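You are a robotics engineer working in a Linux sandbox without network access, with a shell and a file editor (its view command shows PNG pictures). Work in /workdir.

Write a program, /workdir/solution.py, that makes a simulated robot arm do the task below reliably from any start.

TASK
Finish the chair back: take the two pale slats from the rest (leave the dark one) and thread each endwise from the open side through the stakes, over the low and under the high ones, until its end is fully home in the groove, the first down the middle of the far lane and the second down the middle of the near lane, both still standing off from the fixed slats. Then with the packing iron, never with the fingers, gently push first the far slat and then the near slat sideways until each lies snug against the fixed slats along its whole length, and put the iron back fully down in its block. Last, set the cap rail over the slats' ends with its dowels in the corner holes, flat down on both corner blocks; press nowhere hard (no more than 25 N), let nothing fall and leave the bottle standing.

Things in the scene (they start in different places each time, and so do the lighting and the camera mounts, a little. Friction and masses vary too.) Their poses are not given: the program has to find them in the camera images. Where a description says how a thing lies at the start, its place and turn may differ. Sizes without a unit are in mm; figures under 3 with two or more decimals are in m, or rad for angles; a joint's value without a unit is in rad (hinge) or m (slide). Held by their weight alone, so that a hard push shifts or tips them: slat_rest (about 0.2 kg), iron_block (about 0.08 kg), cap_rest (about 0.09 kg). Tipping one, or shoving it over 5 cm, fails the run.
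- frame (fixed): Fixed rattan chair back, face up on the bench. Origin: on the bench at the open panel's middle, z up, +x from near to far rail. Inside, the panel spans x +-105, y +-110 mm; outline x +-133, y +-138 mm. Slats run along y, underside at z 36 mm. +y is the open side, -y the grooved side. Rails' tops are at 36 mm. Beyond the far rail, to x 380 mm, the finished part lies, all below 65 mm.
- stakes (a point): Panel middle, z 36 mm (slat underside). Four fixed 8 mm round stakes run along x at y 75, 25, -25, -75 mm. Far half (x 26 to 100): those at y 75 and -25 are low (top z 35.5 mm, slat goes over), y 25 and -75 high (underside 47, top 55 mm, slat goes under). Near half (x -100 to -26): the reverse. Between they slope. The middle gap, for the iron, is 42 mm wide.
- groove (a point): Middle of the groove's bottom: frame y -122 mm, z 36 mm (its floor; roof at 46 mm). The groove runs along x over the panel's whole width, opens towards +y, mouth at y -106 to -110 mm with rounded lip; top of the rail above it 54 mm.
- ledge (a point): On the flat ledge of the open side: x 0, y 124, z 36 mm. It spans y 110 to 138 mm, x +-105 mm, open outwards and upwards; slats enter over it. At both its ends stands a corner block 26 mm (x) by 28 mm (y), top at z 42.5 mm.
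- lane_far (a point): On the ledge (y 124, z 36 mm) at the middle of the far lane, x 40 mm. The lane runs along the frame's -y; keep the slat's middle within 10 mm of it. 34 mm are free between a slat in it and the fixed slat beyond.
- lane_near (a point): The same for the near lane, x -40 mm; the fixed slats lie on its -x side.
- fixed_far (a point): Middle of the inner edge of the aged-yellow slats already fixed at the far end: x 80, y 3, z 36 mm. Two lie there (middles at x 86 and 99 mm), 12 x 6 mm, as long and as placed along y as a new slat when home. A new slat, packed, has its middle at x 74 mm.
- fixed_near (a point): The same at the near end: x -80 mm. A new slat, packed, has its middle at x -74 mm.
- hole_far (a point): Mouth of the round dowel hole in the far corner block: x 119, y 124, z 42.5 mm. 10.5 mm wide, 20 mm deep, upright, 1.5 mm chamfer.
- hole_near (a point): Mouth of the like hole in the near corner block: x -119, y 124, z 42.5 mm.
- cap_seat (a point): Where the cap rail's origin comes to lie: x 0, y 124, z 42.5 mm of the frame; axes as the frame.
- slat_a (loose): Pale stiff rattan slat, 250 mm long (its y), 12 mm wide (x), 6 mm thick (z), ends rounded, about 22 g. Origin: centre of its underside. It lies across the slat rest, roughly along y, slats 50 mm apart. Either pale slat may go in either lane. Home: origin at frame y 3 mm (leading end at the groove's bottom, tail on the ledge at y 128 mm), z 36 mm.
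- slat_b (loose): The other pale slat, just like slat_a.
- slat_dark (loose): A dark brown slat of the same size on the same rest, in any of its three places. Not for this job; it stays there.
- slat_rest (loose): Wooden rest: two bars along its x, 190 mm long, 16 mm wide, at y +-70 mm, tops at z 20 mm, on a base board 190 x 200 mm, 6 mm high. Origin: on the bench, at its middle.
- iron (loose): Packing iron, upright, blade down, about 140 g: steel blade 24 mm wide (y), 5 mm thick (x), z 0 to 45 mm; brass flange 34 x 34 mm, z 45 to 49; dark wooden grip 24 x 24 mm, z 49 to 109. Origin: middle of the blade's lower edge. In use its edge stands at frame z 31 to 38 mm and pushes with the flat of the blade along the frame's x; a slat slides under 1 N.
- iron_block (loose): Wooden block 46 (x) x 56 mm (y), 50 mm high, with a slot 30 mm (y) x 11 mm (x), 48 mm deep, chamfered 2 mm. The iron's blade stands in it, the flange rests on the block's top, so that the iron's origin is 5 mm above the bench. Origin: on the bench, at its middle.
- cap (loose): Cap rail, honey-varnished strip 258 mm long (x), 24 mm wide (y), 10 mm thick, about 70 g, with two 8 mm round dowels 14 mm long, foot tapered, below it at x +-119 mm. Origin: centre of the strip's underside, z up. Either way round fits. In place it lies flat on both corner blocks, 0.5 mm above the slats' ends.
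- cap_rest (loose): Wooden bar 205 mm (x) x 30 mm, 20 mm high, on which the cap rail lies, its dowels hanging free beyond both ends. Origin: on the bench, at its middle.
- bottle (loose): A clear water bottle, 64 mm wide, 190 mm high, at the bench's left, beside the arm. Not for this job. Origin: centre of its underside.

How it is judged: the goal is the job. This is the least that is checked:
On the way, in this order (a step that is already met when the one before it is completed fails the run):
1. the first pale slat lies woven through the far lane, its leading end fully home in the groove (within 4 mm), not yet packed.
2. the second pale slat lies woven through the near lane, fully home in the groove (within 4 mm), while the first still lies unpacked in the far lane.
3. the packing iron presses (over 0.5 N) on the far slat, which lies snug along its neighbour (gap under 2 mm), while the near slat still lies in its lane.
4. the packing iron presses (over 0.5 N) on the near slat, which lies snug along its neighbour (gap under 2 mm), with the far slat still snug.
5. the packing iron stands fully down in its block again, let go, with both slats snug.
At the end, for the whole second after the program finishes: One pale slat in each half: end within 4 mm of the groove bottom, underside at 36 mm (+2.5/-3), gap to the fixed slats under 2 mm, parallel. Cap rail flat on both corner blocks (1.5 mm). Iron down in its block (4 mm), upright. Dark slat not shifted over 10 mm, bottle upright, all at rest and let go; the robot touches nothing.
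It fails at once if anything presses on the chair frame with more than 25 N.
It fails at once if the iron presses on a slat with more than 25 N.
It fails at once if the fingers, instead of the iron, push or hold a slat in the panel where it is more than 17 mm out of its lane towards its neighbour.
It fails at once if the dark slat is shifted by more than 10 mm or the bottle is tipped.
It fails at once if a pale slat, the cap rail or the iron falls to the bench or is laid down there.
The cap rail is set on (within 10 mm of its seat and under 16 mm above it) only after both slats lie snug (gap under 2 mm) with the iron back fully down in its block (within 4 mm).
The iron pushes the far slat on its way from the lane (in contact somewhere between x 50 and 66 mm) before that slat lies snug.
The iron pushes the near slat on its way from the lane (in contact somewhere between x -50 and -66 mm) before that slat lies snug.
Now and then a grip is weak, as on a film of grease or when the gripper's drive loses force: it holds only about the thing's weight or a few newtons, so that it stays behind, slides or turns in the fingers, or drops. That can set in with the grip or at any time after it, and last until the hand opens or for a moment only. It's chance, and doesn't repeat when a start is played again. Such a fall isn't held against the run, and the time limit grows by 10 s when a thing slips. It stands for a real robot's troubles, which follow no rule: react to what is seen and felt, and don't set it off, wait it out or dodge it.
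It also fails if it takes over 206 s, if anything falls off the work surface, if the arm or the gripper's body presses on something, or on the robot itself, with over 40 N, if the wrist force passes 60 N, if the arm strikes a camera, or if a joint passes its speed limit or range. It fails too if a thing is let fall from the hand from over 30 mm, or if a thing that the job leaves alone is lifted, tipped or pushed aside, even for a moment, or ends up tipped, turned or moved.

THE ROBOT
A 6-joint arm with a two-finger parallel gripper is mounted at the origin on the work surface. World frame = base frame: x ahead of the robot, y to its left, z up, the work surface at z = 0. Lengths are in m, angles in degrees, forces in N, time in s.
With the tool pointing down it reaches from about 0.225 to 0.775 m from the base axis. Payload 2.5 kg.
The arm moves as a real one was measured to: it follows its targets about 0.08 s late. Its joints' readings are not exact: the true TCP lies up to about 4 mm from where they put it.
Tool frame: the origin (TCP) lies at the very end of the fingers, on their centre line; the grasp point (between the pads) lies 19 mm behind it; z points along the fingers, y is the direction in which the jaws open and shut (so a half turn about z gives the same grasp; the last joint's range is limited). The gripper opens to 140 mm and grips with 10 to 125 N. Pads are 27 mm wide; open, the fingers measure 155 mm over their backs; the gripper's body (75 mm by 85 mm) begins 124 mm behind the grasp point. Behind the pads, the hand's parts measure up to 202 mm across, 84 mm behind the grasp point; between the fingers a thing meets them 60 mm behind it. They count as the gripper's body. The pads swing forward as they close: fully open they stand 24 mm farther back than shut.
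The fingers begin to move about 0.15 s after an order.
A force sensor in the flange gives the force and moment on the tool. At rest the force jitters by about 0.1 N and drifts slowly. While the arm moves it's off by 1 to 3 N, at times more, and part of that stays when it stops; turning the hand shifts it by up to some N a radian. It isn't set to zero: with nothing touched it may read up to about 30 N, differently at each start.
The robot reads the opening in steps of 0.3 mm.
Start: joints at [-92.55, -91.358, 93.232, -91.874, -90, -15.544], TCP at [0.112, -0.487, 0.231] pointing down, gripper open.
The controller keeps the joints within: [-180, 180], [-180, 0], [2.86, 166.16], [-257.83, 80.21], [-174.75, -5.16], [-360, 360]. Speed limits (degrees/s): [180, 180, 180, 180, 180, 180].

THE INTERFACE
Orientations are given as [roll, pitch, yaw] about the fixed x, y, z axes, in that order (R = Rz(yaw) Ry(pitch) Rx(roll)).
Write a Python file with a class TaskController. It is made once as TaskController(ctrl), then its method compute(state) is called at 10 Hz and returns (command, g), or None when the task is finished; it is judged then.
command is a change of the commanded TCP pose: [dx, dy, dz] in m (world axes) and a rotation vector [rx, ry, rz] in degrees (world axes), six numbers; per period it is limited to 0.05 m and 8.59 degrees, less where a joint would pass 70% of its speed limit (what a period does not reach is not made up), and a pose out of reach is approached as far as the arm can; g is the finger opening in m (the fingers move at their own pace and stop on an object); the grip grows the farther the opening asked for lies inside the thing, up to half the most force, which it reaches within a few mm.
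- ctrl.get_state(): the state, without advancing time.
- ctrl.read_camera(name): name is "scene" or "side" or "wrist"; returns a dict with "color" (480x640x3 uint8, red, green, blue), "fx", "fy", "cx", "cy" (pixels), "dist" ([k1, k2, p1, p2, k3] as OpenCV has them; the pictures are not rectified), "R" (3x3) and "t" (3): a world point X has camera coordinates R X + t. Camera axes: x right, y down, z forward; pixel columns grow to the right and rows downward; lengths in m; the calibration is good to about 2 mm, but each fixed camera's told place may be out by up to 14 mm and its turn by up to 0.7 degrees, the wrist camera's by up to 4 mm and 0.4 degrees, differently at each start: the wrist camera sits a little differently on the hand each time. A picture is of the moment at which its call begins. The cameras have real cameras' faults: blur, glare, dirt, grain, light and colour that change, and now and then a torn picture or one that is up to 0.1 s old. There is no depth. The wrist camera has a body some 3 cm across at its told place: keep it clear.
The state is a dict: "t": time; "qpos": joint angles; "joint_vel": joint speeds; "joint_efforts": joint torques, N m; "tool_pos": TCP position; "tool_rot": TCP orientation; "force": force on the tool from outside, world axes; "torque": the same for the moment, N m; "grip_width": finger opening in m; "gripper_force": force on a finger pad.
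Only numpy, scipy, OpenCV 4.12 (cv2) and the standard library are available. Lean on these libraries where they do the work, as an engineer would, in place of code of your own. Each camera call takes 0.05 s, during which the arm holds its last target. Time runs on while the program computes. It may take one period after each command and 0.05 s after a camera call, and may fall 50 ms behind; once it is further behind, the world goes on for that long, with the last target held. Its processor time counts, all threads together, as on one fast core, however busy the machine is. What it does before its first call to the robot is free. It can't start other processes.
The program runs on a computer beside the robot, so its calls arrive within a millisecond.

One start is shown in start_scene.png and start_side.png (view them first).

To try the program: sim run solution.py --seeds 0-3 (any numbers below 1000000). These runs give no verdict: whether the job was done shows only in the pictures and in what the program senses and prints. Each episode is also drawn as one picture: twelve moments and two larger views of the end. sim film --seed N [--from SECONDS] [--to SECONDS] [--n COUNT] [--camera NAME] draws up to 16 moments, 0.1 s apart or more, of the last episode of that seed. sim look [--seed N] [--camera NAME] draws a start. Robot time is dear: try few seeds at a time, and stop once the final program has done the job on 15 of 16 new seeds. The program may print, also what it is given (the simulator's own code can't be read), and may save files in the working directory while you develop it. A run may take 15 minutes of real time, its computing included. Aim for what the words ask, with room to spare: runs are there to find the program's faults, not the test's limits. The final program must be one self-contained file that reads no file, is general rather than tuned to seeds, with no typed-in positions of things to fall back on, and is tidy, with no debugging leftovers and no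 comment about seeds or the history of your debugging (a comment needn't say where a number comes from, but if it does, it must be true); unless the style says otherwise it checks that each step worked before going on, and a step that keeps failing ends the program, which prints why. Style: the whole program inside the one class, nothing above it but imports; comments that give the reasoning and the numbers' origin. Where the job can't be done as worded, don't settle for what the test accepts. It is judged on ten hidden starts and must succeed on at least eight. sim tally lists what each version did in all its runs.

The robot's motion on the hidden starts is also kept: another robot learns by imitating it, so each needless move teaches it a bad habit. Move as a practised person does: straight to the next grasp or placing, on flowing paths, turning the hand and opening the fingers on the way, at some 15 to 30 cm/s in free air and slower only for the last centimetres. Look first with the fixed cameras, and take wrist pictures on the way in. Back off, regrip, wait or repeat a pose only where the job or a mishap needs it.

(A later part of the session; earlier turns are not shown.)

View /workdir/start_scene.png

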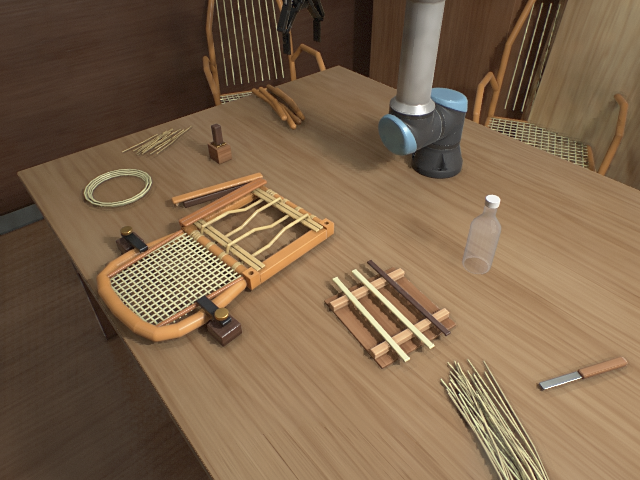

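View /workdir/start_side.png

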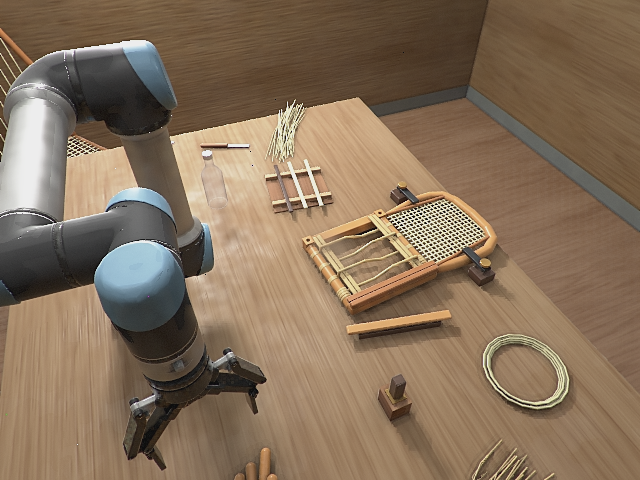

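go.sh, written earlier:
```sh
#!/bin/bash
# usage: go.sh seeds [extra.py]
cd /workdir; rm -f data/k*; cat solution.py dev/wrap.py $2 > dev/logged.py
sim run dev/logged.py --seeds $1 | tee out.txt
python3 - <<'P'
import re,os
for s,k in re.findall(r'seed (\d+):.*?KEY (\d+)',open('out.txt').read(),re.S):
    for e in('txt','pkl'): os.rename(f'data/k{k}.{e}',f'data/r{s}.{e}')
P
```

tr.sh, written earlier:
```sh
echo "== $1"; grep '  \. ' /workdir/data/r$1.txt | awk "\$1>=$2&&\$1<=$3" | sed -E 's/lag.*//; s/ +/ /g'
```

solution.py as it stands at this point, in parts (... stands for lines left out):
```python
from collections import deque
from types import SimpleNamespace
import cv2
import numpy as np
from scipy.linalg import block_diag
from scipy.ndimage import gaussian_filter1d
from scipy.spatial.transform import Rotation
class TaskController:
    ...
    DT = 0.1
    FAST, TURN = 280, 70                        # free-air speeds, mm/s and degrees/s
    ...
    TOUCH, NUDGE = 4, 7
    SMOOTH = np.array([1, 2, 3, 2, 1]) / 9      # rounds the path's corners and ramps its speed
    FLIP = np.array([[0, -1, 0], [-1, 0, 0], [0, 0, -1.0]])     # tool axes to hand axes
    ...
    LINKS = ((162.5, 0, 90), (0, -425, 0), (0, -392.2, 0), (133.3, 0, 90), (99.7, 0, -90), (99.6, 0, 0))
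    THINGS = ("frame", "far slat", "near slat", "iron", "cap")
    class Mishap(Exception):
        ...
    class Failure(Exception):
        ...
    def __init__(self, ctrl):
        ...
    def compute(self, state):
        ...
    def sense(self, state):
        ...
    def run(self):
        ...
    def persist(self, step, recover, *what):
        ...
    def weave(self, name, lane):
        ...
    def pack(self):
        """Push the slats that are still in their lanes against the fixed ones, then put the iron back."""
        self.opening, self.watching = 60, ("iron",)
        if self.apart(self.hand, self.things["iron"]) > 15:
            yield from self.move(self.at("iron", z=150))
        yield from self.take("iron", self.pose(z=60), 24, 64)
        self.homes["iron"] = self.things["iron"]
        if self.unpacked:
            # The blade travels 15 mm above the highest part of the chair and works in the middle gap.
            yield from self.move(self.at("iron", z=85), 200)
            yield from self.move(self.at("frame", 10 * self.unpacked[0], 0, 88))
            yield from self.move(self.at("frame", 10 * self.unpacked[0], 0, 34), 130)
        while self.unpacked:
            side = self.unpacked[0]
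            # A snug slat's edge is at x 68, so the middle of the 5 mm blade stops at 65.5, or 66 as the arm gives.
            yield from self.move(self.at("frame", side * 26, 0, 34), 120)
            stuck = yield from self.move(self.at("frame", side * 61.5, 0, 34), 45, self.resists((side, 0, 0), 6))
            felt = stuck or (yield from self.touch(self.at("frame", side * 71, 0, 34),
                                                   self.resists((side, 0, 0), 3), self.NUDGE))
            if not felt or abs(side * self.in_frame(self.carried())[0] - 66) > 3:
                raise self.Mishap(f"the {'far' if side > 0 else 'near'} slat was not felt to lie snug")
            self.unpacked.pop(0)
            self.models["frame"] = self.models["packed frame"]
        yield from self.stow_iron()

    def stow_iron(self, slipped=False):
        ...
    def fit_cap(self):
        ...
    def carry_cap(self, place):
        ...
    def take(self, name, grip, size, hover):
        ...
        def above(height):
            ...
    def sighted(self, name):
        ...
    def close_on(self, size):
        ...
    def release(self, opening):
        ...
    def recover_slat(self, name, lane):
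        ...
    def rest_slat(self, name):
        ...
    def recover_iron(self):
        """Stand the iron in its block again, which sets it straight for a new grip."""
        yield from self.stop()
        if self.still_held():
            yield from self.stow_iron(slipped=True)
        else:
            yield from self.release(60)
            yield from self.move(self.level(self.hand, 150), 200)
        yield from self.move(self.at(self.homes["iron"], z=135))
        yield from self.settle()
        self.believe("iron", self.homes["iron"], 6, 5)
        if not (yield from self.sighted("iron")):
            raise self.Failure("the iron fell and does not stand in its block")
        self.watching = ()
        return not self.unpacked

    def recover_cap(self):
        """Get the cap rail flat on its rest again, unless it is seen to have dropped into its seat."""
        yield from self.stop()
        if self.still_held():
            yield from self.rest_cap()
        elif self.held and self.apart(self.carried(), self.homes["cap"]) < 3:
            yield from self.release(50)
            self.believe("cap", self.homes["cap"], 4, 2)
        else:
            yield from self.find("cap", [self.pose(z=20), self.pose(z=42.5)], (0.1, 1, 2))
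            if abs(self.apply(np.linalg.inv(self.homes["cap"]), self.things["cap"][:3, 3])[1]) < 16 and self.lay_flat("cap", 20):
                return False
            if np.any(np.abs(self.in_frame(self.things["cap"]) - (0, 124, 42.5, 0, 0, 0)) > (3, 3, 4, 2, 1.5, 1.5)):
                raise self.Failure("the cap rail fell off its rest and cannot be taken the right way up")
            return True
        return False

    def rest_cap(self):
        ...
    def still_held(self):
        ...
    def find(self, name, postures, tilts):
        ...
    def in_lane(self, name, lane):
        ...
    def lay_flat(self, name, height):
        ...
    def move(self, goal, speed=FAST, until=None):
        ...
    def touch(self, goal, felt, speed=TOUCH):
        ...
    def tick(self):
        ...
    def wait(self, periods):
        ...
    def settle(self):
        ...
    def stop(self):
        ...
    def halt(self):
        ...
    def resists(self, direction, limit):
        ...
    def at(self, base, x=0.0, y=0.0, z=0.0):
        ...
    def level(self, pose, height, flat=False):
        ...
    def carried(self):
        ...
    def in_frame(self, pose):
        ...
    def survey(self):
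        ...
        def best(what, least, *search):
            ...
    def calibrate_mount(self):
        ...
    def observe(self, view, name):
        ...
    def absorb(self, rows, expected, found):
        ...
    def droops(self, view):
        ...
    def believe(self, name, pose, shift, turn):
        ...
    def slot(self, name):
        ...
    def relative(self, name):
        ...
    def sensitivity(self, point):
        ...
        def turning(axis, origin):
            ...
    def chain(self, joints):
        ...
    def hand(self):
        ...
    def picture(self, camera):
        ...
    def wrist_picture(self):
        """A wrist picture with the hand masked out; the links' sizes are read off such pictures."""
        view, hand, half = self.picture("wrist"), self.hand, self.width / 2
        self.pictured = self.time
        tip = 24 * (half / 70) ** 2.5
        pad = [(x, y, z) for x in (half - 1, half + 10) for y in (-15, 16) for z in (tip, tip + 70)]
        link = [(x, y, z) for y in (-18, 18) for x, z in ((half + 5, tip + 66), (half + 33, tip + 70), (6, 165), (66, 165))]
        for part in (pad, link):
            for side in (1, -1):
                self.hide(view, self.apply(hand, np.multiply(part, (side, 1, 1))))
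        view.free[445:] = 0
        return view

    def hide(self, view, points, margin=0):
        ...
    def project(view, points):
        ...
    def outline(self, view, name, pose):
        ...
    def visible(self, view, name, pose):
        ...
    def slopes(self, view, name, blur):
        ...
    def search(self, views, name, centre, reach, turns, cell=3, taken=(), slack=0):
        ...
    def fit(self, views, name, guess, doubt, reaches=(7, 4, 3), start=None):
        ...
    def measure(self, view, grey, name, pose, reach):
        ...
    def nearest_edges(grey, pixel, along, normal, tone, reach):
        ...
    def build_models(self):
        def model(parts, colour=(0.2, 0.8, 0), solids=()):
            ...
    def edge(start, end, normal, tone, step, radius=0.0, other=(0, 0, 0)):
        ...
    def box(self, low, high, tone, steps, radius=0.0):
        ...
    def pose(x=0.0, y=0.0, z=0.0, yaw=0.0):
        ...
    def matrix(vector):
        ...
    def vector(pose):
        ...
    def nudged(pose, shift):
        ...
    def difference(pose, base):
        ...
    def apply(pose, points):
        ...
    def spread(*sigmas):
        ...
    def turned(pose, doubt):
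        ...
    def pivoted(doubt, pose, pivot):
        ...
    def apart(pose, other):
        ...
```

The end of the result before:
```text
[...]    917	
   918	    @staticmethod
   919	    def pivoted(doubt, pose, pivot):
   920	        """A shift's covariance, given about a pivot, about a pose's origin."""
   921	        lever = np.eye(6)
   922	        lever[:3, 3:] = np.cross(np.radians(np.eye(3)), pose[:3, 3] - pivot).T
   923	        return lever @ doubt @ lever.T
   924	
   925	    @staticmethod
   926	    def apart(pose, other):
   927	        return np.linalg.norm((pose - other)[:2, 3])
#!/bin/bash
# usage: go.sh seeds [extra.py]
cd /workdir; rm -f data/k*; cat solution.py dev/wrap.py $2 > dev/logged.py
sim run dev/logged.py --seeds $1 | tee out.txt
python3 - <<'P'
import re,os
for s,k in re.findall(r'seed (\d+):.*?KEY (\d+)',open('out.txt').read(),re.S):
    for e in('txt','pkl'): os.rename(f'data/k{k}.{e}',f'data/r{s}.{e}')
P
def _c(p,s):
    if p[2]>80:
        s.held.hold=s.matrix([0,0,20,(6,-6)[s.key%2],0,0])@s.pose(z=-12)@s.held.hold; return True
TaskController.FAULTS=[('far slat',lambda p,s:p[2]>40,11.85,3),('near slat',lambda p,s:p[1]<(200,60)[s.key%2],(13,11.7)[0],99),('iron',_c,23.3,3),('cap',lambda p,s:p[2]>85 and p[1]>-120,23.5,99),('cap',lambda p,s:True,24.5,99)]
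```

```bash
cd /workdir; python3 - <<'P'
s=open('solution.py').read()
def r(a,b):
    global s
    assert s.count(a)==1,a
    s=s.replace(a,b)
r('''            if abs(self.apply(np.linalg.inv(self.homes["cap"]), self.things["cap"][:3, 3])[1]) < 16 and self.lay_flat("cap", 20):
''','''            across = self.apply(np.linalg.inv(self.homes["cap"]), self.things["cap"][:3, 3])[1]
            if abs(across) < 16 and self.lay_flat("cap", 20):
''')
r('''        link = [(x, y, z) for y in (-18, 18) for x, z in ((half + 5, tip + 66), (half + 33, tip + 70), (6, 165), (66, 165))]
''','''        link = [(x, y, z) for y in (-18, 18)
                for x, z in ((half + 5, tip + 66), (half + 33, tip + 70), (6, 165), (66, 165))]
''')
r("travels 15 mm above","travels 20 mm above")
r('''            self.unpacked.pop(0)
''','''            yield from self.wait(2)     # a moment's pressure lets both of its ends close up
            self.unpacked.pop(0)
''')
r("yield from self.move(self.level(self.hand, 150), 200)","yield from self.move(self.level(self.hand, 140), 200)")
open('solution.py','w').write(s)
P
awk 'length>120' solution.py; cd dev; cat wrap.py tr.sh pk.py; ./go.sh 36-37 dev/f1.py | grep -v -E "KEY|printed|drawn|offsets"; python3 pk.py 36 37
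```

```text

import pickle as _pk, sys as _sys
_Base=TaskController
class TaskController(_Base):
    def __init__(s,c):
        s.T=[];s.I=[];s.key=None;s.ph='';np.set_printoptions(precision=2,suppress=True,linewidth=200);super().__init__(c)
    def picture(s,cam):
        v=super().picture(cam)
        if s.key is None: s.key=int(abs(v.eye[0])*1e4)%1000000; print('KEY',s.key)
        return v
    def note(s,t): s.T.append(f"{s.time:6.2f} {t}")
    def shot(s,view,name,pose,good,tag=''):
        im=view.image.copy(); im[view.free==0]=im[view.free==0]*.7
        _,px,al,_,_=s.outline(view,name,pose)
        for p,d in zip(px,al): cv2.line(im,tuple(np.int32((p-d*.5)*16)),tuple(np.int32((p+d*.5)*16)),(0,255,0) if good else (0,0,255),1,cv2.LINE_AA,4)
        cv2.putText(im,f'{s.time:.1f} {name} {tag}',(10,30),0,1,(0,0,255),2)
        s.I.append((s.time,name+tag,cv2.imencode('.jpg',im,[1,80])[1],(cv2.imencode('.jpg',view.image,[1,93,cv2.IMWRITE_JPEG_SAMPLING_FACTOR,cv2.IMWRITE_JPEG_SAMPLING_FACTOR_444])[1],cv2.imencode('.png',view.free)[1],view.projection,view.eye,view.focal),pose,s.hand))
    def fit(s,*a,**k): s.lf=super().fit(*a,**k); return s.lf
    def absorb(s,*a): s.ab=True; super().absorb(*a)
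    def search(s,views,name,*a,**k):
        r=super().search(views,name,*a,**k); s.lv=views
        if _sys._getframe(1).f_code.co_name not in('observe','find'): s.note(f'search {name} {r[1]:.2f} {s.vector(r[0])}')
        return r
    def observe(s,view,name):
        s.lf=None;s.ab=False;super().observe(view,name);f=s.lf
        if f: s.note(f"obs {name} {'ok ' if s.ab else 'BAD'} sup {f.support:.2f} n {f.count} shift {f.shift} pose {s.vector(f.pose)[[0,1,2,5]]}"); s.shot(view,name,f.pose,s.ab)
    def droops(s,view):
        r=super().droops(view); s.note(f"inhand {s.lf.shift[2]:.1f} {s.lf.support:.2f}"); return r
    def find(s,name,*a,**k):
        try: return (yield from super().find(name,*a,**k))
        finally:
            s.note(f'found {name} {s.in_frame(s.things[name])}')
            for v in s.lv: s.shot(v,name,s.things[name]@s.pose(z=0),True,' find')
    def move(s,*a,**k):
        f=_sys._getframe(1); s.ph=f'{f.f_code.co_name}:{f.f_lineno}'
        r=yield from super().move(*a,**k)
        if r: s.note(f"touch {s.ph} {s.in_frame(s.carried() if s.held else s.hand)}")
        return r
    def release(s,o):
        if s.held: print(f'  rel {s.held.name}',s.in_frame(s.carried()))
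        yield from super().release(o)
    FAULTS=[];cur=None
    def inject(s,r):
        h=s.held
        if s.cur:
            size,g,n=s.cur
            if n<=0 or s.opening>size+1: s.cur=None
            else: s.cur=(size,g,n-1); return r[0],g/1000
        elif h and h.minded:
            for f in s.FAULTS:
                name,cond,g,n=f
                if h.name==name and cond(s.in_frame(s.carried()),s):
                    s.FAULTS.remove(f); s.cur=(12 if 'slat' in name else 24,g,n); print(f'{s.time:.1f} INJECT',name,g,n,s.in_frame(s.carried())); return r[0],g/1000
        return r
    def compute(s,st):
        try: r=super().compute(st)
        except Exception:
            import traceback;print(traceback.format_exc());r=None
        if r: r=s.inject(r)
        F=s.things.get('frame',np.eye(4));R=F[:3,:3]
        s.T.append(f"{s.time:6.2f}   . {s.ph:8s} {s.vector(np.linalg.inv(F)@s.hand).round(1)} F {(s.force@R).round(1)} w {s.width:.1f} g {s.squeeze:.1f}")
        with open(f'/workdir/data/k{s.key}.txt','a') as f: f.write('\n'.join(s.T)+'\n'); s.T=[]
        try:
          with open(f'/workdir/data/k{s.key}.pkl','ab') as f:
            for i in s.I:
                if f.tell()<6e7: _pk.dump(i,f)
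        except OSError: pass
        s.I=[]
        if r is None: print('offsets',s.offsets,'mount',s.vector(s.mount))
        return r
echo "== $1"; grep '  \. ' /workdir/data/r$1.txt | awk "\$1>=$2&&\$1<=$3" | sed -E 's/lag.*//; s/ +/ /g'
import sys,re,numpy as np
from scipy.ndimage import median_filter
for s in sys.argv[1:]:
    L=[l.rstrip() for l in open(f'/workdir/data/r{s}.txt') if '  . ' in l]
    F=np.array([[float(x) for x in re.search(r'F \[(.*?)\]',l).group(1).split()] for l in L]); d=np.linalg.norm(F-median_filter(F,(41,1)),axis=1)
    for l,x in zip(L,d):
        if x>11: print(s,round(x),re.sub(' +',' ',l))
seed 36: ran (115.99 s, 2.64 s of it while the program computed)
  peaks (forces smoothed over 0.04 s; joint_speed as a share of its limit): {'wrist_N': 11.33, 'joint_speed': 0.43}
    7.0 INJECT far slat 11.85 3 [ 35.06 329.    45.74   0.02  -0.02   3.74]
    7.2 s: the grip on the far slat gave way
      rel far slat [ 33.91 341.37  20.99   0.     0.01   4.42]
    19.1 s: the grip on the far slat gave way
      rel far slat [ 33.96 341.54  23.47   0.01   0.02   4.46]
    21.8 s: the grip on the far slat gave way
      rel far slat [ 34.19 342.18  21.19   0.01  -0.01   4.51]
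      rel far slat [39.96  2.64 36.66  0.07  0.01  0.02]
    46.2 INJECT near slat 13 99 [-40.04  51.13  38.11   0.02   0.01  -0.  ]
    46.5 s: the grip on the near slat gave way
      rel near slat [-40.01  35.42  36.74   0.     0.     0.  ]
      rel near slat [-40.04   2.45  36.7    0.05   0.01   0.01]
    68.8 INJECT iron 23.3 3 [ -59.6  -337.46   90.13   -6.06   -0.03    1.45]
    69.0 s: the grip on the iron gave way
      rel iron [ -63.37 -353.39   14.26   -0.05   -0.03    1.56]
      rel iron [ -63.43 -348.98    4.94   -0.01   -0.03   -0.6 ]
    96.8 INJECT cap 24.5 99 [  -1.97 -240.13   19.89   -0.05   -0.01   -0.92]
    97.0 s: the grip on the cap gave way
      rel cap [  -1.96 -240.03   17.95   -0.04   -0.01   -0.92]
    103.2 INJECT cap 23.5 99 [  -1.2  -118.59   92.05   -0.09   -0.01   -0.79]
    103.4 s: the grip on the cap gave way
      rel cap [  -1.91 -238.91   19.36   -0.07   -0.02   -1.17]
      rel cap [ -0.02 123.86  42.07  -0.02  -0.    -0.01]
    114.7 s: the chair back is finished
seed 37: ran (109.45 s, 2.5 s of it while the program computed)
  peaks (forces smoothed over 0.04 s; joint_speed as a share of its limit): {'wrist_N': 17.25, 'joint_speed': 0.36}
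    7.6 INJECT far slat 11.85 3 [ 10.95 461.65  45.93   0.01  -0.02   8.23]
    7.8 s: the grip on the far slat gave way
      rel far slat [  8.98 475.1   21.22   0.01  -0.02   8.77]
      rel far slat [39.97  3.63 36.81  0.02  0.    0.  ]
    31.8 INJECT near slat 13 99 [-39.92 199.59  38.26  -0.01  -0.01   0.  ]
    32.0 s: the grip on the near slat gave way
      rel near slat [-40.   105.23  36.71  -0.    -0.    -0.  ]
      rel near slat [-40.03 459.48  21.29  -0.01   0.02  10.52]
    51.1 s: the grip on the near slat gave way
      rel near slat [-40.81 459.71  20.4   -0.01   0.01  10.43]
      rel near slat [-40.03   3.24  36.67   0.06   0.01   0.01]
    64.7 INJECT iron 23.3 3 [-185.05 -162.91   90.24    5.97   -0.02   21.62]
    64.9 s: the grip on the iron gave way
      rel iron [-198.37 -174.79   14.28   -0.04   -0.     23.15]
      rel iron [-196.58 -179.26    4.96    0.01   -0.01   21.96]
    89.9 INJECT cap 24.5 99 [  -6.89 -242.58   19.97   -0.05    0.     -3.52]
    90.1 s: the grip on the cap gave way
      rel cap [  -6.89 -242.5    18.03   -0.04    0.     -3.52]
    96.4 INJECT cap 23.5 99 [ -3.92 -93.81  91.74  -0.02   0.02  -2.27]
    96.7 s: the grip on the cap gave way
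      rel cap [  -6.85 -241.51   19.27   -0.07    0.01   -3.73]
      rel cap [ -0.02 124.    42.17  -0.    -0.01   0.  ]
    108.2 s: the chair back is finished
2 run
36 12  72.39 . stow_iron:179 [ -63.6 -344.7 108.4 5.9 -0. 1.6] F [-16.7 0.3 4.9] w 22.6 g 62.5
36 12  78.69 . stow_iron:184 [ -63.4 -351.7 66.6 5.9 -0. 1.6] F [-17. 0.8 4.8] w 22.6 g 62.4
36 12 107.24 . touch:461 [ -2. -238.9 21.5 0. -0.1 -91.2] F [-21.3 4.6 5. ] w 23.6 g 7.6
37 15  68.30 . stow_iron:179 [-194.6 -183.6 108.6 -6.1 -0. 23.1] F [-12.2 18.7 -3.7] w 22.9 g 62.9
37 16  72.90 . stow_iron:184 [-197.5 -177. 66.6 -6.1 -0. 23.1] F [-13.8 19.9 -3. ] w 22.9 g 62.8
37 15  73.00 . stow_iron:184 [-197.4 -177.1 66.6 -6.1 -0. 23.2] F [-14.6 21. -4.2] w 22.9 g 63.0
```

```bash
cd /workdir/dev; grep -h found ../data/r36.txt ../data/r37.txt; bash tr.sh 36 17.8 19.4;  bash tr.sh 36 20.8 22; bash tr.sh 37 50 51.3; sim film --seed 37 --from 32 --to 48 --n 12 --camera scene
```

```text
 12.18 found far slat [ 34.1  340.57  21.23  -0.09   0.01   4.37]
 26.74 found far slat [ 34.5  340.48  21.24  -0.13   0.01   4.47]
 50.02 found near slat [-39.76  32.98  36.17   0.18  -0.    -0.03]
 12.74 found far slat [  8.25 472.75  21.57  -0.73  -0.01   8.65]
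 38.17 found near slat [-40.7  180.08  33.69  -5.09   0.01  -0.  ]
== 36
 17.89 . touch:458 [ 26.3 441.2 25.1 0. 0. 4.5] F [-14.8 -0.9 -5.1] w 23.9 g 0.0
 17.99 . touch:458 [ 26.3 441.2 24.2 0. 0. 4.5] F [-15. -1.1 -5.2] w 23.9 g 0.0
 18.09 . touch:461 [ 26.3 441.2 23.2 0. 0. 4.5] F [-14.9 -1. -5.3] w 23.9 g 0.0
 18.19 . touch:461 [ 26.3 441.2 22.4 0. 0. 4.5] F [-14.8 -1. -5.3] w 23.9 g 0.0
 18.29 . touch:461 [ 26.2 441.2 21.6 0. 0. 4.5] F [-14.9 -1. -5.3] w 23.9 g 0.0
 18.39 . touch:461 [ 26.2 441.2 21. 0. 0. 4.5] F [-14.5 -0.8 -5. ] w 23.9 g 0.0
 18.49 . touch:461 [ 26.2 441.2 20.8 0. 0. 4.5] F [-14.7 -0.7 -5. ] w 23.9 g 0.0
 18.64 . touch:461 [ 26.3 441.2 20.7 0. 0. 4.5] F [-14.6 -0.8 -5. ] w 23.9 g 0.0
 18.74 . touch:461 [ 26.3 441.2 20.7 0. 0. 4.5] F [-14.5 -0.9 -5.1] w 14.0 g 0.0
 18.84 . touch:461 [ 26.3 441.2 20.8 0. -0. 4.5] F [-15.4 -1.3 -3.6] w 9.9 g 26.9
 18.94 . weave:119 [ 26.3 441.2 20.8 0. -0. 4.5] F [-15.4 -1.3 -3.7] w 9.9 g 26.9
 19.04 . weave:119 [ 26.2 441.2 21.2 0. 0. 4.5] F [-14.9 -1.1 -5.9] w 9.9 g 26.8
 19.14 . weave:120 [ 26.1 441.1 23.9 -0. 0. 4.5] F [-14.8 -1.1 -6.7] w 12.1 g 0.8
 19.24 . weave:120 [ 26.6 441.3 26.5 0. -0. 4.5] F [-15.1 -0.9 -4.6] w 10.2 g 0.0
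 19.34 . weave:120 [ 26.2 441.2 24.3 0. 0. 4.5] F [-15. -1. -5.1] w 9.0 g 0.3
== 36
 20.89 . touch:461 [ 26.7 443.3 20.7 0. 0. 4.4] F [-15. -0.9 -5.5] w 23.9 g 0.0
 20.99 . touch:461 [ 26.8 443.3 20.7 0. 0. 4.4] F [-15. -0.9 -5.2] w 14.0 g 0.0
 21.09 . touch:461 [ 26.8 443.3 20.8 0. -0. 4.4] F [-15.3 -0.8 -4.1] w 9.9 g 26.8
 21.19 . weave:119 [ 26.8 443.2 20.8 0. -0. 4.4] F [-15.4 -0.8 -4.1] w 9.9 g 26.8
 21.29 . weave:119 [ 26.8 443.2 21.3 -0. 0. 4.4] F [-15.2 -0.6 -5.9] w 9.9 g 26.7
 21.39 . weave:120 [ 26.7 443.1 23.9 -0. 0. 4.4] F [-14.8 -1.1 -6.3] w 9.9 g 26.8
 21.49 . weave:120 [ 26.8 442.5 30.1 -0. 0. 4.4] F [-14.8 -0.6 -6.4] w 9.9 g 26.8
 21.59 . weave:120 [ 27.5 439.1 38.8 0. 0. 4.2] F [-15.4 -0.1 -5.8] w 9.9 g 26.8
 21.69 . weave:120 [ 29. 430.8 46.5 0. -0. 3.7] F [-15.3 -0. -5.4] w 9.9 g 26.7
 21.79 . weave:126 [ 31.5 416.5 50.8 0. -0. 3. ] F [-15.3 -0.6 -5.3] w 11.2 g 9.9
 21.89 . weave:126 [ 33. 408.4 51.6 -0. -0. 2.5] F [-14.5 -4. -5.1] w 9.9 g 25.8
 21.99 . rest_slat:346 [ 31.7 415.5 51. 0. -0. 2.9] F [-14.7 -0. -5.7] w 9.9 g 25.8
== 37
 50.00 . touch:458 [-58.5 558. 40.1 0. -0. 10.5] F [-10.2 17. -16.6] w 26.0 g 0.0
 50.10 . touch:458 [-58.6 558.1 38.4 0. -0. 10.4] F [-10.6 17.4 -15.8] w 24.2 g 0.0
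 50.20 . touch:461 [-58.8 558. 33.4 -0. -0. 10.4] F [-10.5 17.1 -16.5] w 23.9 g 0.0
 50.30 . touch:461 [-58.9 558. 28.3 -0. 0. 10.4] F [-10.3 17.2 -16.8] w 23.9 g 0.0
 50.40 . touch:461 [-59. 557.9 24.4 -0. 0. 10.4] F [-10.3 16.9 -16.9] w 23.9 g 0.0
 50.50 . touch:461 [-59. 557.9 22. -0. 0. 10.4] F [-10.4 17.1 -17. ] w 23.9 g 0.0
 50.60 . touch:461 [-59. 557.9 20.9 -0. 0. 10.4] F [-10.2 16.9 -16.7] w 23.9 g 0.0
 50.75 . touch:461 [-58.9 557.9 20.6 -0. 0. 10.4] F [-10.2 17. -16.8] w 23.9 g 0.0
 50.85 . touch:461 [-58.9 558. 20.6 -0. 0. 10.4] F [-10.4 17. -17.1] w 14.0 g 0.0
 50.95 . touch:461 [-58.9 558. 20.7 -0. 0. 10.4] F [-10.9 16.7 -15.2] w 9.9 g 26.7
 51.05 . weave:119 [-58.9 558. 20.7 -0. -0. 10.4] F [-10.7 17.1 -16.2] w 9.9 g 26.7
 51.15 . weave:119 [-59. 557.9 21.1 -0. 0. 10.4] F [-10.6 17.1 -17.1] w 11.2 g 12.3
 51.25 . weave:119 [-58.8 558. 21.9 -0. -0. 10.4] F [-10.3 17.2 -16.7] w 11.2 g 10.1
picture: /workdir/dev/pics/part_2_37.png
```

```bash
cd /workdir; bash dev/tr.sh 36 84 92 | grep -E "touch|pack:15"; sim run solution.py --seeds 100-107
```

```text
 84.09 . pack:154 [ 12.7 0.3 106.9 -0. 0. 0. ] F [-15.4 -0.8 -7.1] w 22.6 g 60.9
 84.19 . pack:154 [17.3 0.3 99.1 -0. 0.1 -0. ] F [-16.2 -1.1 -7.2] w 22.6 g 60.9
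 84.29 . pack:154 [23.9 0.2 95.2 -0. 0. -0. ] F [-15.6 -0.9 -7.4] w 22.6 g 60.9
 84.39 . pack:154 [30.2 0.2 93.9 -0. 0. -0. ] F [-15.2 -0.7 -6.9] w 22.6 g 60.9
 84.49 . pack:154 [35.7 0.1 93.9 -0. 0. 0. ] F [-15.3 -0.4 -6.3] w 22.6 g 60.9
 84.59 . pack:154 [40.3 0.1 93.9 -0. 0. 0. ] F [-15.3 -0.9 -6.8] w 22.6 g 60.9
 84.69 . pack:154 [44.7 0.1 94. -0. 0. 0. ] F [-15.5 -0.8 -6.6] w 22.6 g 60.9
 84.79 . touch:458 [49.2 0.1 93.9 -0. 0. 0. ] F [-15.5 -0.8 -6.9] w 22.6 g 60.9
 84.89 . touch:458 [53.5 0.1 93.9 -0. 0. 0. ] F [-15.5 -0.2 -6.3] w 22.6 g 60.9
 84.99 . touch:458 [57.3 0.1 93.9 -0. 0. 0. ] F [-15.7 -1. -6.7] w 22.6 g 60.9
 85.09 . touch:458 [60.1 0.1 93.9 -0. 0. 0. ] F [-15.4 -1. -6.8] w 22.6 g 60.9
 85.19 . touch:458 [61.9 0.1 93.9 -0. 0. 0. ] F [-15.4 -0.8 -6.9] w 22.6 g 60.9
 85.29 . touch:458 [62.9 0.1 93.9 -0. 0. 0. ] F [-15.4 -0.7 -6.9] w 22.6 g 60.9
 85.39 . touch:458 [63.6 0.1 94. -0. 0. 0. ] F [-15.3 -0.5 -6.9] w 22.6 g 60.9
 85.49 . touch:458 [64.3 0.1 94. -0. 0. 0. ] F [-15.1 -0.7 -7.3] w 22.6 g 60.9
 85.59 . touch:458 [64.9 0.1 94. -0. 0. 0. ] F [-15.2 -0.5 -6.8] w 22.6 g 60.9
 85.69 . touch:458 [65.5 0.1 94. -0. 0. -0. ] F [-16.9 -0.3 -6. ] w 22.6 g 61.0
 85.79 . touch:458 [65.8 0.1 93.8 -0. 0.1 -0. ] F [-19.9 -0.5 -5. ] w 22.6 g 61.2
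 85.89 . touch:458 [65.8 0.1 93.7 -0. 0.1 -0. ] F [-18.9 -0.5 -5.2] w 22.6 g 61.3
 85.99 . pack:153 [65.6 0.1 93.7 -0. 0.1 -0. ] F [-16.8 -0.8 -6. ] w 22.6 g 61.2
 86.09 . pack:153 [65.3 0.1 93.7 -0. 0.1 -0. ] F [-15. -0.5 -6.6] w 22.6 g 61.2
 86.19 . pack:153 [63.3 0.2 93.6 -0. 0.1 -0. ] F [-15. -0.7 -7.1] w 22.6 g 61.2
 86.29 . pack:153 [58.5 0.1 93.7 -0. 0.1 -0. ] F [-14.7 -0.8 -7.1] w 22.6 g 61.2
 86.39 . pack:153 [50.3 0.1 93.8 -0. 0.1 0. ] F [-14.2 -0.6 -7. ] w 22.6 g 61.2
 86.49 . pack:153 [39.8 0.1 93.9 -0. 0.1 -0. ] F [-14.1 -0.9 -7.1] w 22.6 g 61.2
 86.59 . pack:153 [28.4 0.1 94. -0. 0.1 -0. ] F [-14.6 -1. -7.4] w 22.6 g 61.2
 86.69 . pack:153 [17. 0.1 94.1 -0. 0.1 -0. ] F [-14.7 -1.1 -7. ] w 22.6 g 61.2
 86.79 . pack:154 [ 5.5 0.1 94.1 -0. 0.1 -0. ] F [-14.5 -0.8 -7.5] w 22.6 g 61.2
 86.89 . pack:154 [-5.8 0.1 94.2 -0. 0. -0. ] F [-15.1 -1.2 -7.2] w 22.6 g 61.2
 86.99 . pack:154 [-16. 0.1 94.2 -0. 0. -0. ] F [-14.8 -0.2 -7. ] w 22.6 g 61.2
 87.09 . pack:154 [-24.5 0.1 94.3 -0. 0. -0. ] F [-14.7 -0.6 -6.7] w 22.6 g 61.2
 87.19 . pack:154 [-31. 0.1 94.2 -0. 0. -0. ] F [-15.3 -0.8 -6.7] w 22.6 g 61.2
 87.29 . pack:154 [-36. 0.1 94.2 -0. 0. -0. ] F [-14.5 -0.9 -6.8] w 22.6 g 61.2
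 87.39 . pack:154 [-40.5 0.1 94.2 -0. 0. -0. ] F [-14.5 -1.2 -6.7] w 22.6 g 61.2
 87.49 . pack:154 [-44.9 0.1 94.2 -0. 0. -0. ] F [-15.5 -0.5 -6.6] w 22.6 g 61.2
 87.59 . touch:458 [-49.4 0.1 94.2 -0. 0. 0. ] F [-15.1 -0.4 -6.8] w 22.6 g 61.2
 87.69 . touch:458 [-53.7 0.1 94.1 -0. 0. -0. ] F [-14.7 -0.9 -6.1] w 22.6 g 61.2
 87.79 . touch:458 [-57.5 0.1 94.1 -0. 0. -0. ] F [-14.8 -0.6 -7.1] w 22.6 g 61.2
 87.89 . touch:458 [-60.3 0.1 94.2 -0. 0. -0. ] F [-14.7 -0.9 -6.7] w 22.6 g 61.2
 87.99 . touch:458 [-62.1 0.1 94.1 -0. 0. -0. ] F [-14.6 -0.8 -6.7] w 22.6 g 61.2
 88.09 . touch:458 [-63.1 0.1 94.1 -0. 0. -0. ] F [-14.8 -0.9 -6.5] w 22.6 g 61.2
 88.19 . touch:458 [-63.8 0.1 94.1 -0. 0. -0. ] F [-14.6 -1. -6.6] w 22.6 g 61.2
 88.29 . touch:458 [-64.5 0.1 94.1 -0. 0. -0. ] F [-14.5 -0.9 -6.6] w 22.6 g 61.2
 88.39 . touch:458 [-65.1 0.1 94.1 -0. 0. 0. ] F [-14.5 -0.9 -6.8] w 22.6 g 61.2
 88.49 . touch:458 [-65.8 0.1 94.1 -0. 0. 0. ] F [-14.1 -0.6 -7. ] w 22.6 g 61.2
 88.59 . touch:458 [-66.2 0.1 94.2 -0. -0. 0. ] F [-11.1 -0.7 -8. ] w 22.6 g 61.3
 88.69 . touch:458 [-66.2 0.1 94.3 -0. -0.1 0. ] F [-11.4 -0.7 -7.9] w 22.6 g 61.4
 91.99 . touch:458 [ -63.5 -348.8 85.6 -0. -0. -0.6] F [-15.1 -1. -6.5] w 22.6 g 61.5
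seed 100: ran (53.18 s, 0.58 s of it while the program computed)
  peaks (forces smoothed over 0.04 s; joint_speed as a share of its limit): {'wrist_N': 7.14, 'joint_speed': 0.37}
  printed:
    26.5 s: the grip on the iron gave way
    51.9 s: the chair back is finished
seed 101: ran (65.07 s, 1.47 s of it while the program computed)
  peaks (forces smoothed over 0.04 s; joint_speed as a share of its limit): {'wrist_N': 6.64, 'joint_speed': 0.3}
  printed:
    11.6 s: the far slat was not felt to reach the bottom of the groove
    63.8 s: the chair back is finished
seed 102: ran (74.97 s, 0.52 s of it while the program computed)
  peaks (forces smoothed over 0.04 s; joint_speed as a share of its limit): {'wrist_N': 8.97, 'joint_speed': 0.34}
  printed:
    28.7 s: the far slat was not felt to lie snug
    40.4 s: the grip on the iron gave way
    47.5 s: the far slat was not felt to lie snug
    62.0 s: the far slat was not felt to lie snug
    73.7 s: the grip on the iron gave way
    73.7 s: giving up: the grip on the iron gave way, at the fifth try
seed 103: ran (46.57 s, 0.57 s of it while the program computed)
  peaks (forces smoothed over 0.04 s; joint_speed as a share of its limit): {'wrist_N': 10.24, 'joint_speed': 0.49}
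  printed:
    45.3 s: the chair back is finished
seed 104: ran (68.19 s, 0.54 s of it while the program computed)
  peaks (forces smoothed over 0.04 s; joint_speed as a share of its limit): {'wrist_N': 13.21, 'joint_speed': 0.36}
  printed:
    28.3 s: the grip on the iron gave way
    56.4 s: the grip on the cap gave way
    66.9 s: the chair back is finished
seed 105: ran (49.5 s, 0.5 s of it while the program computed)
  peaks (forces smoothed over 0.04 s; joint_speed as a share of its limit): {'wrist_N': 7.97, 'joint_speed': 0.4}
  printed:
    48.2 s: the chair back is finished
seed 106: ran (47.69 s, 0.54 s of it while the program computed)
  peaks (forces smoothed over 0.04 s; joint_speed as a share of its limit): {'wrist_N': 10.59, 'joint_speed': 0.47}
  printed:
    46.4 s: the chair back is finished
seed 107: ran (47.48 s, 0.58 s of it while the program computed)
  peaks (forces smoothed over 0.04 s; joint_speed as a share of its limit): {'wrist_N': 6.19, 'joint_speed': 0.45}
  printed:
    46.2 s: the chair back is finished
seed 100 drawn, picture: /workdir/pics/film_77_100.png
seed 101 drawn, picture: /workdir/pics/film_77_101.png
seed 102 drawn, picture: /workdir/pics/film_77_102.png
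seed 103 drawn, picture: /workdir/pics/film_77_103.png
seed 104 drawn, picture: /workdir/pics/film_77_104.png
seed 105 drawn, picture: /workdir/pics/film_77_105.png
seed 106 drawn, picture: /workdir/pics/film_77_106.png
seed 107 drawn, picture: /workdir/pics/film_77_107.png
8 run
```

```bash
cd /workdir/dev; ./go.sh 101-102 | grep -v -E "KEY|printed|drawn"; grep -h "touch " ../data/r101.txt ../data/r102.txt
```

View /workdir/pics/film_77_102.png

```text
seed 101: ran (48.44 s, 0.49 s of it while the program computed)
  peaks (forces smoothed over 0.04 s; joint_speed as a share of its limit): {'wrist_N': 9.63, 'joint_speed': 0.3}
      rel far slat [39.97  2.79 36.59  0.08  0.01  0.02]
      rel near slat [-40.03   2.48  36.67   0.05   0.01   0.01]
      rel iron [-188.57 -276.36    4.92   -0.01   -0.01    0.11]
      rel cap [ -0.01 124.    42.17  -0.    -0.01   0.  ]
    47.1 s: the chair back is finished
    offsets [ 0.05  0.39 -0.18 -0.38  0.08  1.8 ] mount [ 0.88 -2.12  0.21 -0.02  0.03 -0.28]
seed 102: ran (87.27 s, 0.42 s of it while the program computed)
  peaks (forces smoothed over 0.04 s; joint_speed as a share of its limit): {'wrist_N': 22.82, 'joint_speed': 0.35}
      rel far slat [39.98  3.94 36.77  0.05  0.    0.01]
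      rel near slat [-40.02   3.22  36.74   0.06   0.     0.01]
    28.8 s: the far slat was not felt to lie snug
      rel iron [-105.76 -263.83    4.95   -0.02   -0.04  -45.76]
    43.3 s: the far slat was not felt to lie snug
      rel iron [-106.22 -264.52    4.9    -0.01   -0.06  -46.78]
    57.8 s: the far slat was not felt to lie snug
      rel iron [-105.33 -264.3     4.88   -0.01   -0.08  -47.67]
    71.5 s: the grip on the iron gave way
      rel iron [-105.75 -264.74    4.74   -0.01   -0.1   -48.83]
    86.0 s: the far slat was not felt to lie snug
    86.0 s: giving up: the far slat was not felt to lie snug, at the fifth try
    offsets [ 0.03  0.41 -0.29 -0.35  0.21  1.56] mount [ 0.12  1.42  4.78 -0.03 -0.07 -0.2 ]
2 run
 12.64 touch touch:458 [39.97  2.79 36.59  0.08  0.01  0.02]
 22.34 touch touch:458 [-40.03   2.48  36.67   0.05   0.01   0.01]
 30.94 touch touch:458 [66.94  0.05 33.68  0.01  0.11 -0.  ]
 33.64 touch touch:458 [-65.18   0.02  34.13   0.    -0.07   0.  ]
 37.84 touch touch:458 [-188.57 -276.36    4.92   -0.01   -0.01    0.11]
 46.14 touch touch:458 [ -0.01 124.    42.17  -0.    -0.01   0.  ]
 11.82 touch touch:458 [39.98  3.94 36.77  0.05  0.    0.01]
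 21.02 touch touch:458 [-40.02   3.22  36.74   0.06   0.     0.01]
 28.77 touch touch:458 [57.16  0.06 33.72  0.01  0.03  0.  ]
 37.27 touch touch:458 [-105.76 -263.83    4.95   -0.02   -0.04  -45.76]
 43.27 touch touch:458 [57.18  0.06 33.73  0.01  0.03  0.  ]
 51.77 touch touch:458 [-106.22 -264.52    4.9    -0.01   -0.06  -46.78]
 57.77 touch touch:458 [57.22  0.05 33.74  0.01  0.02 -0.  ]
 66.27 touch touch:458 [-105.33 -264.3     4.88   -0.01   -0.08  -47.67]
 79.87 touch touch:458 [-105.75 -264.74    4.74   -0.01   -0.1   -48.83]
 85.97 touch touch:458 [58.34  0.07 33.29  0.    0.25 -0.  ]
```

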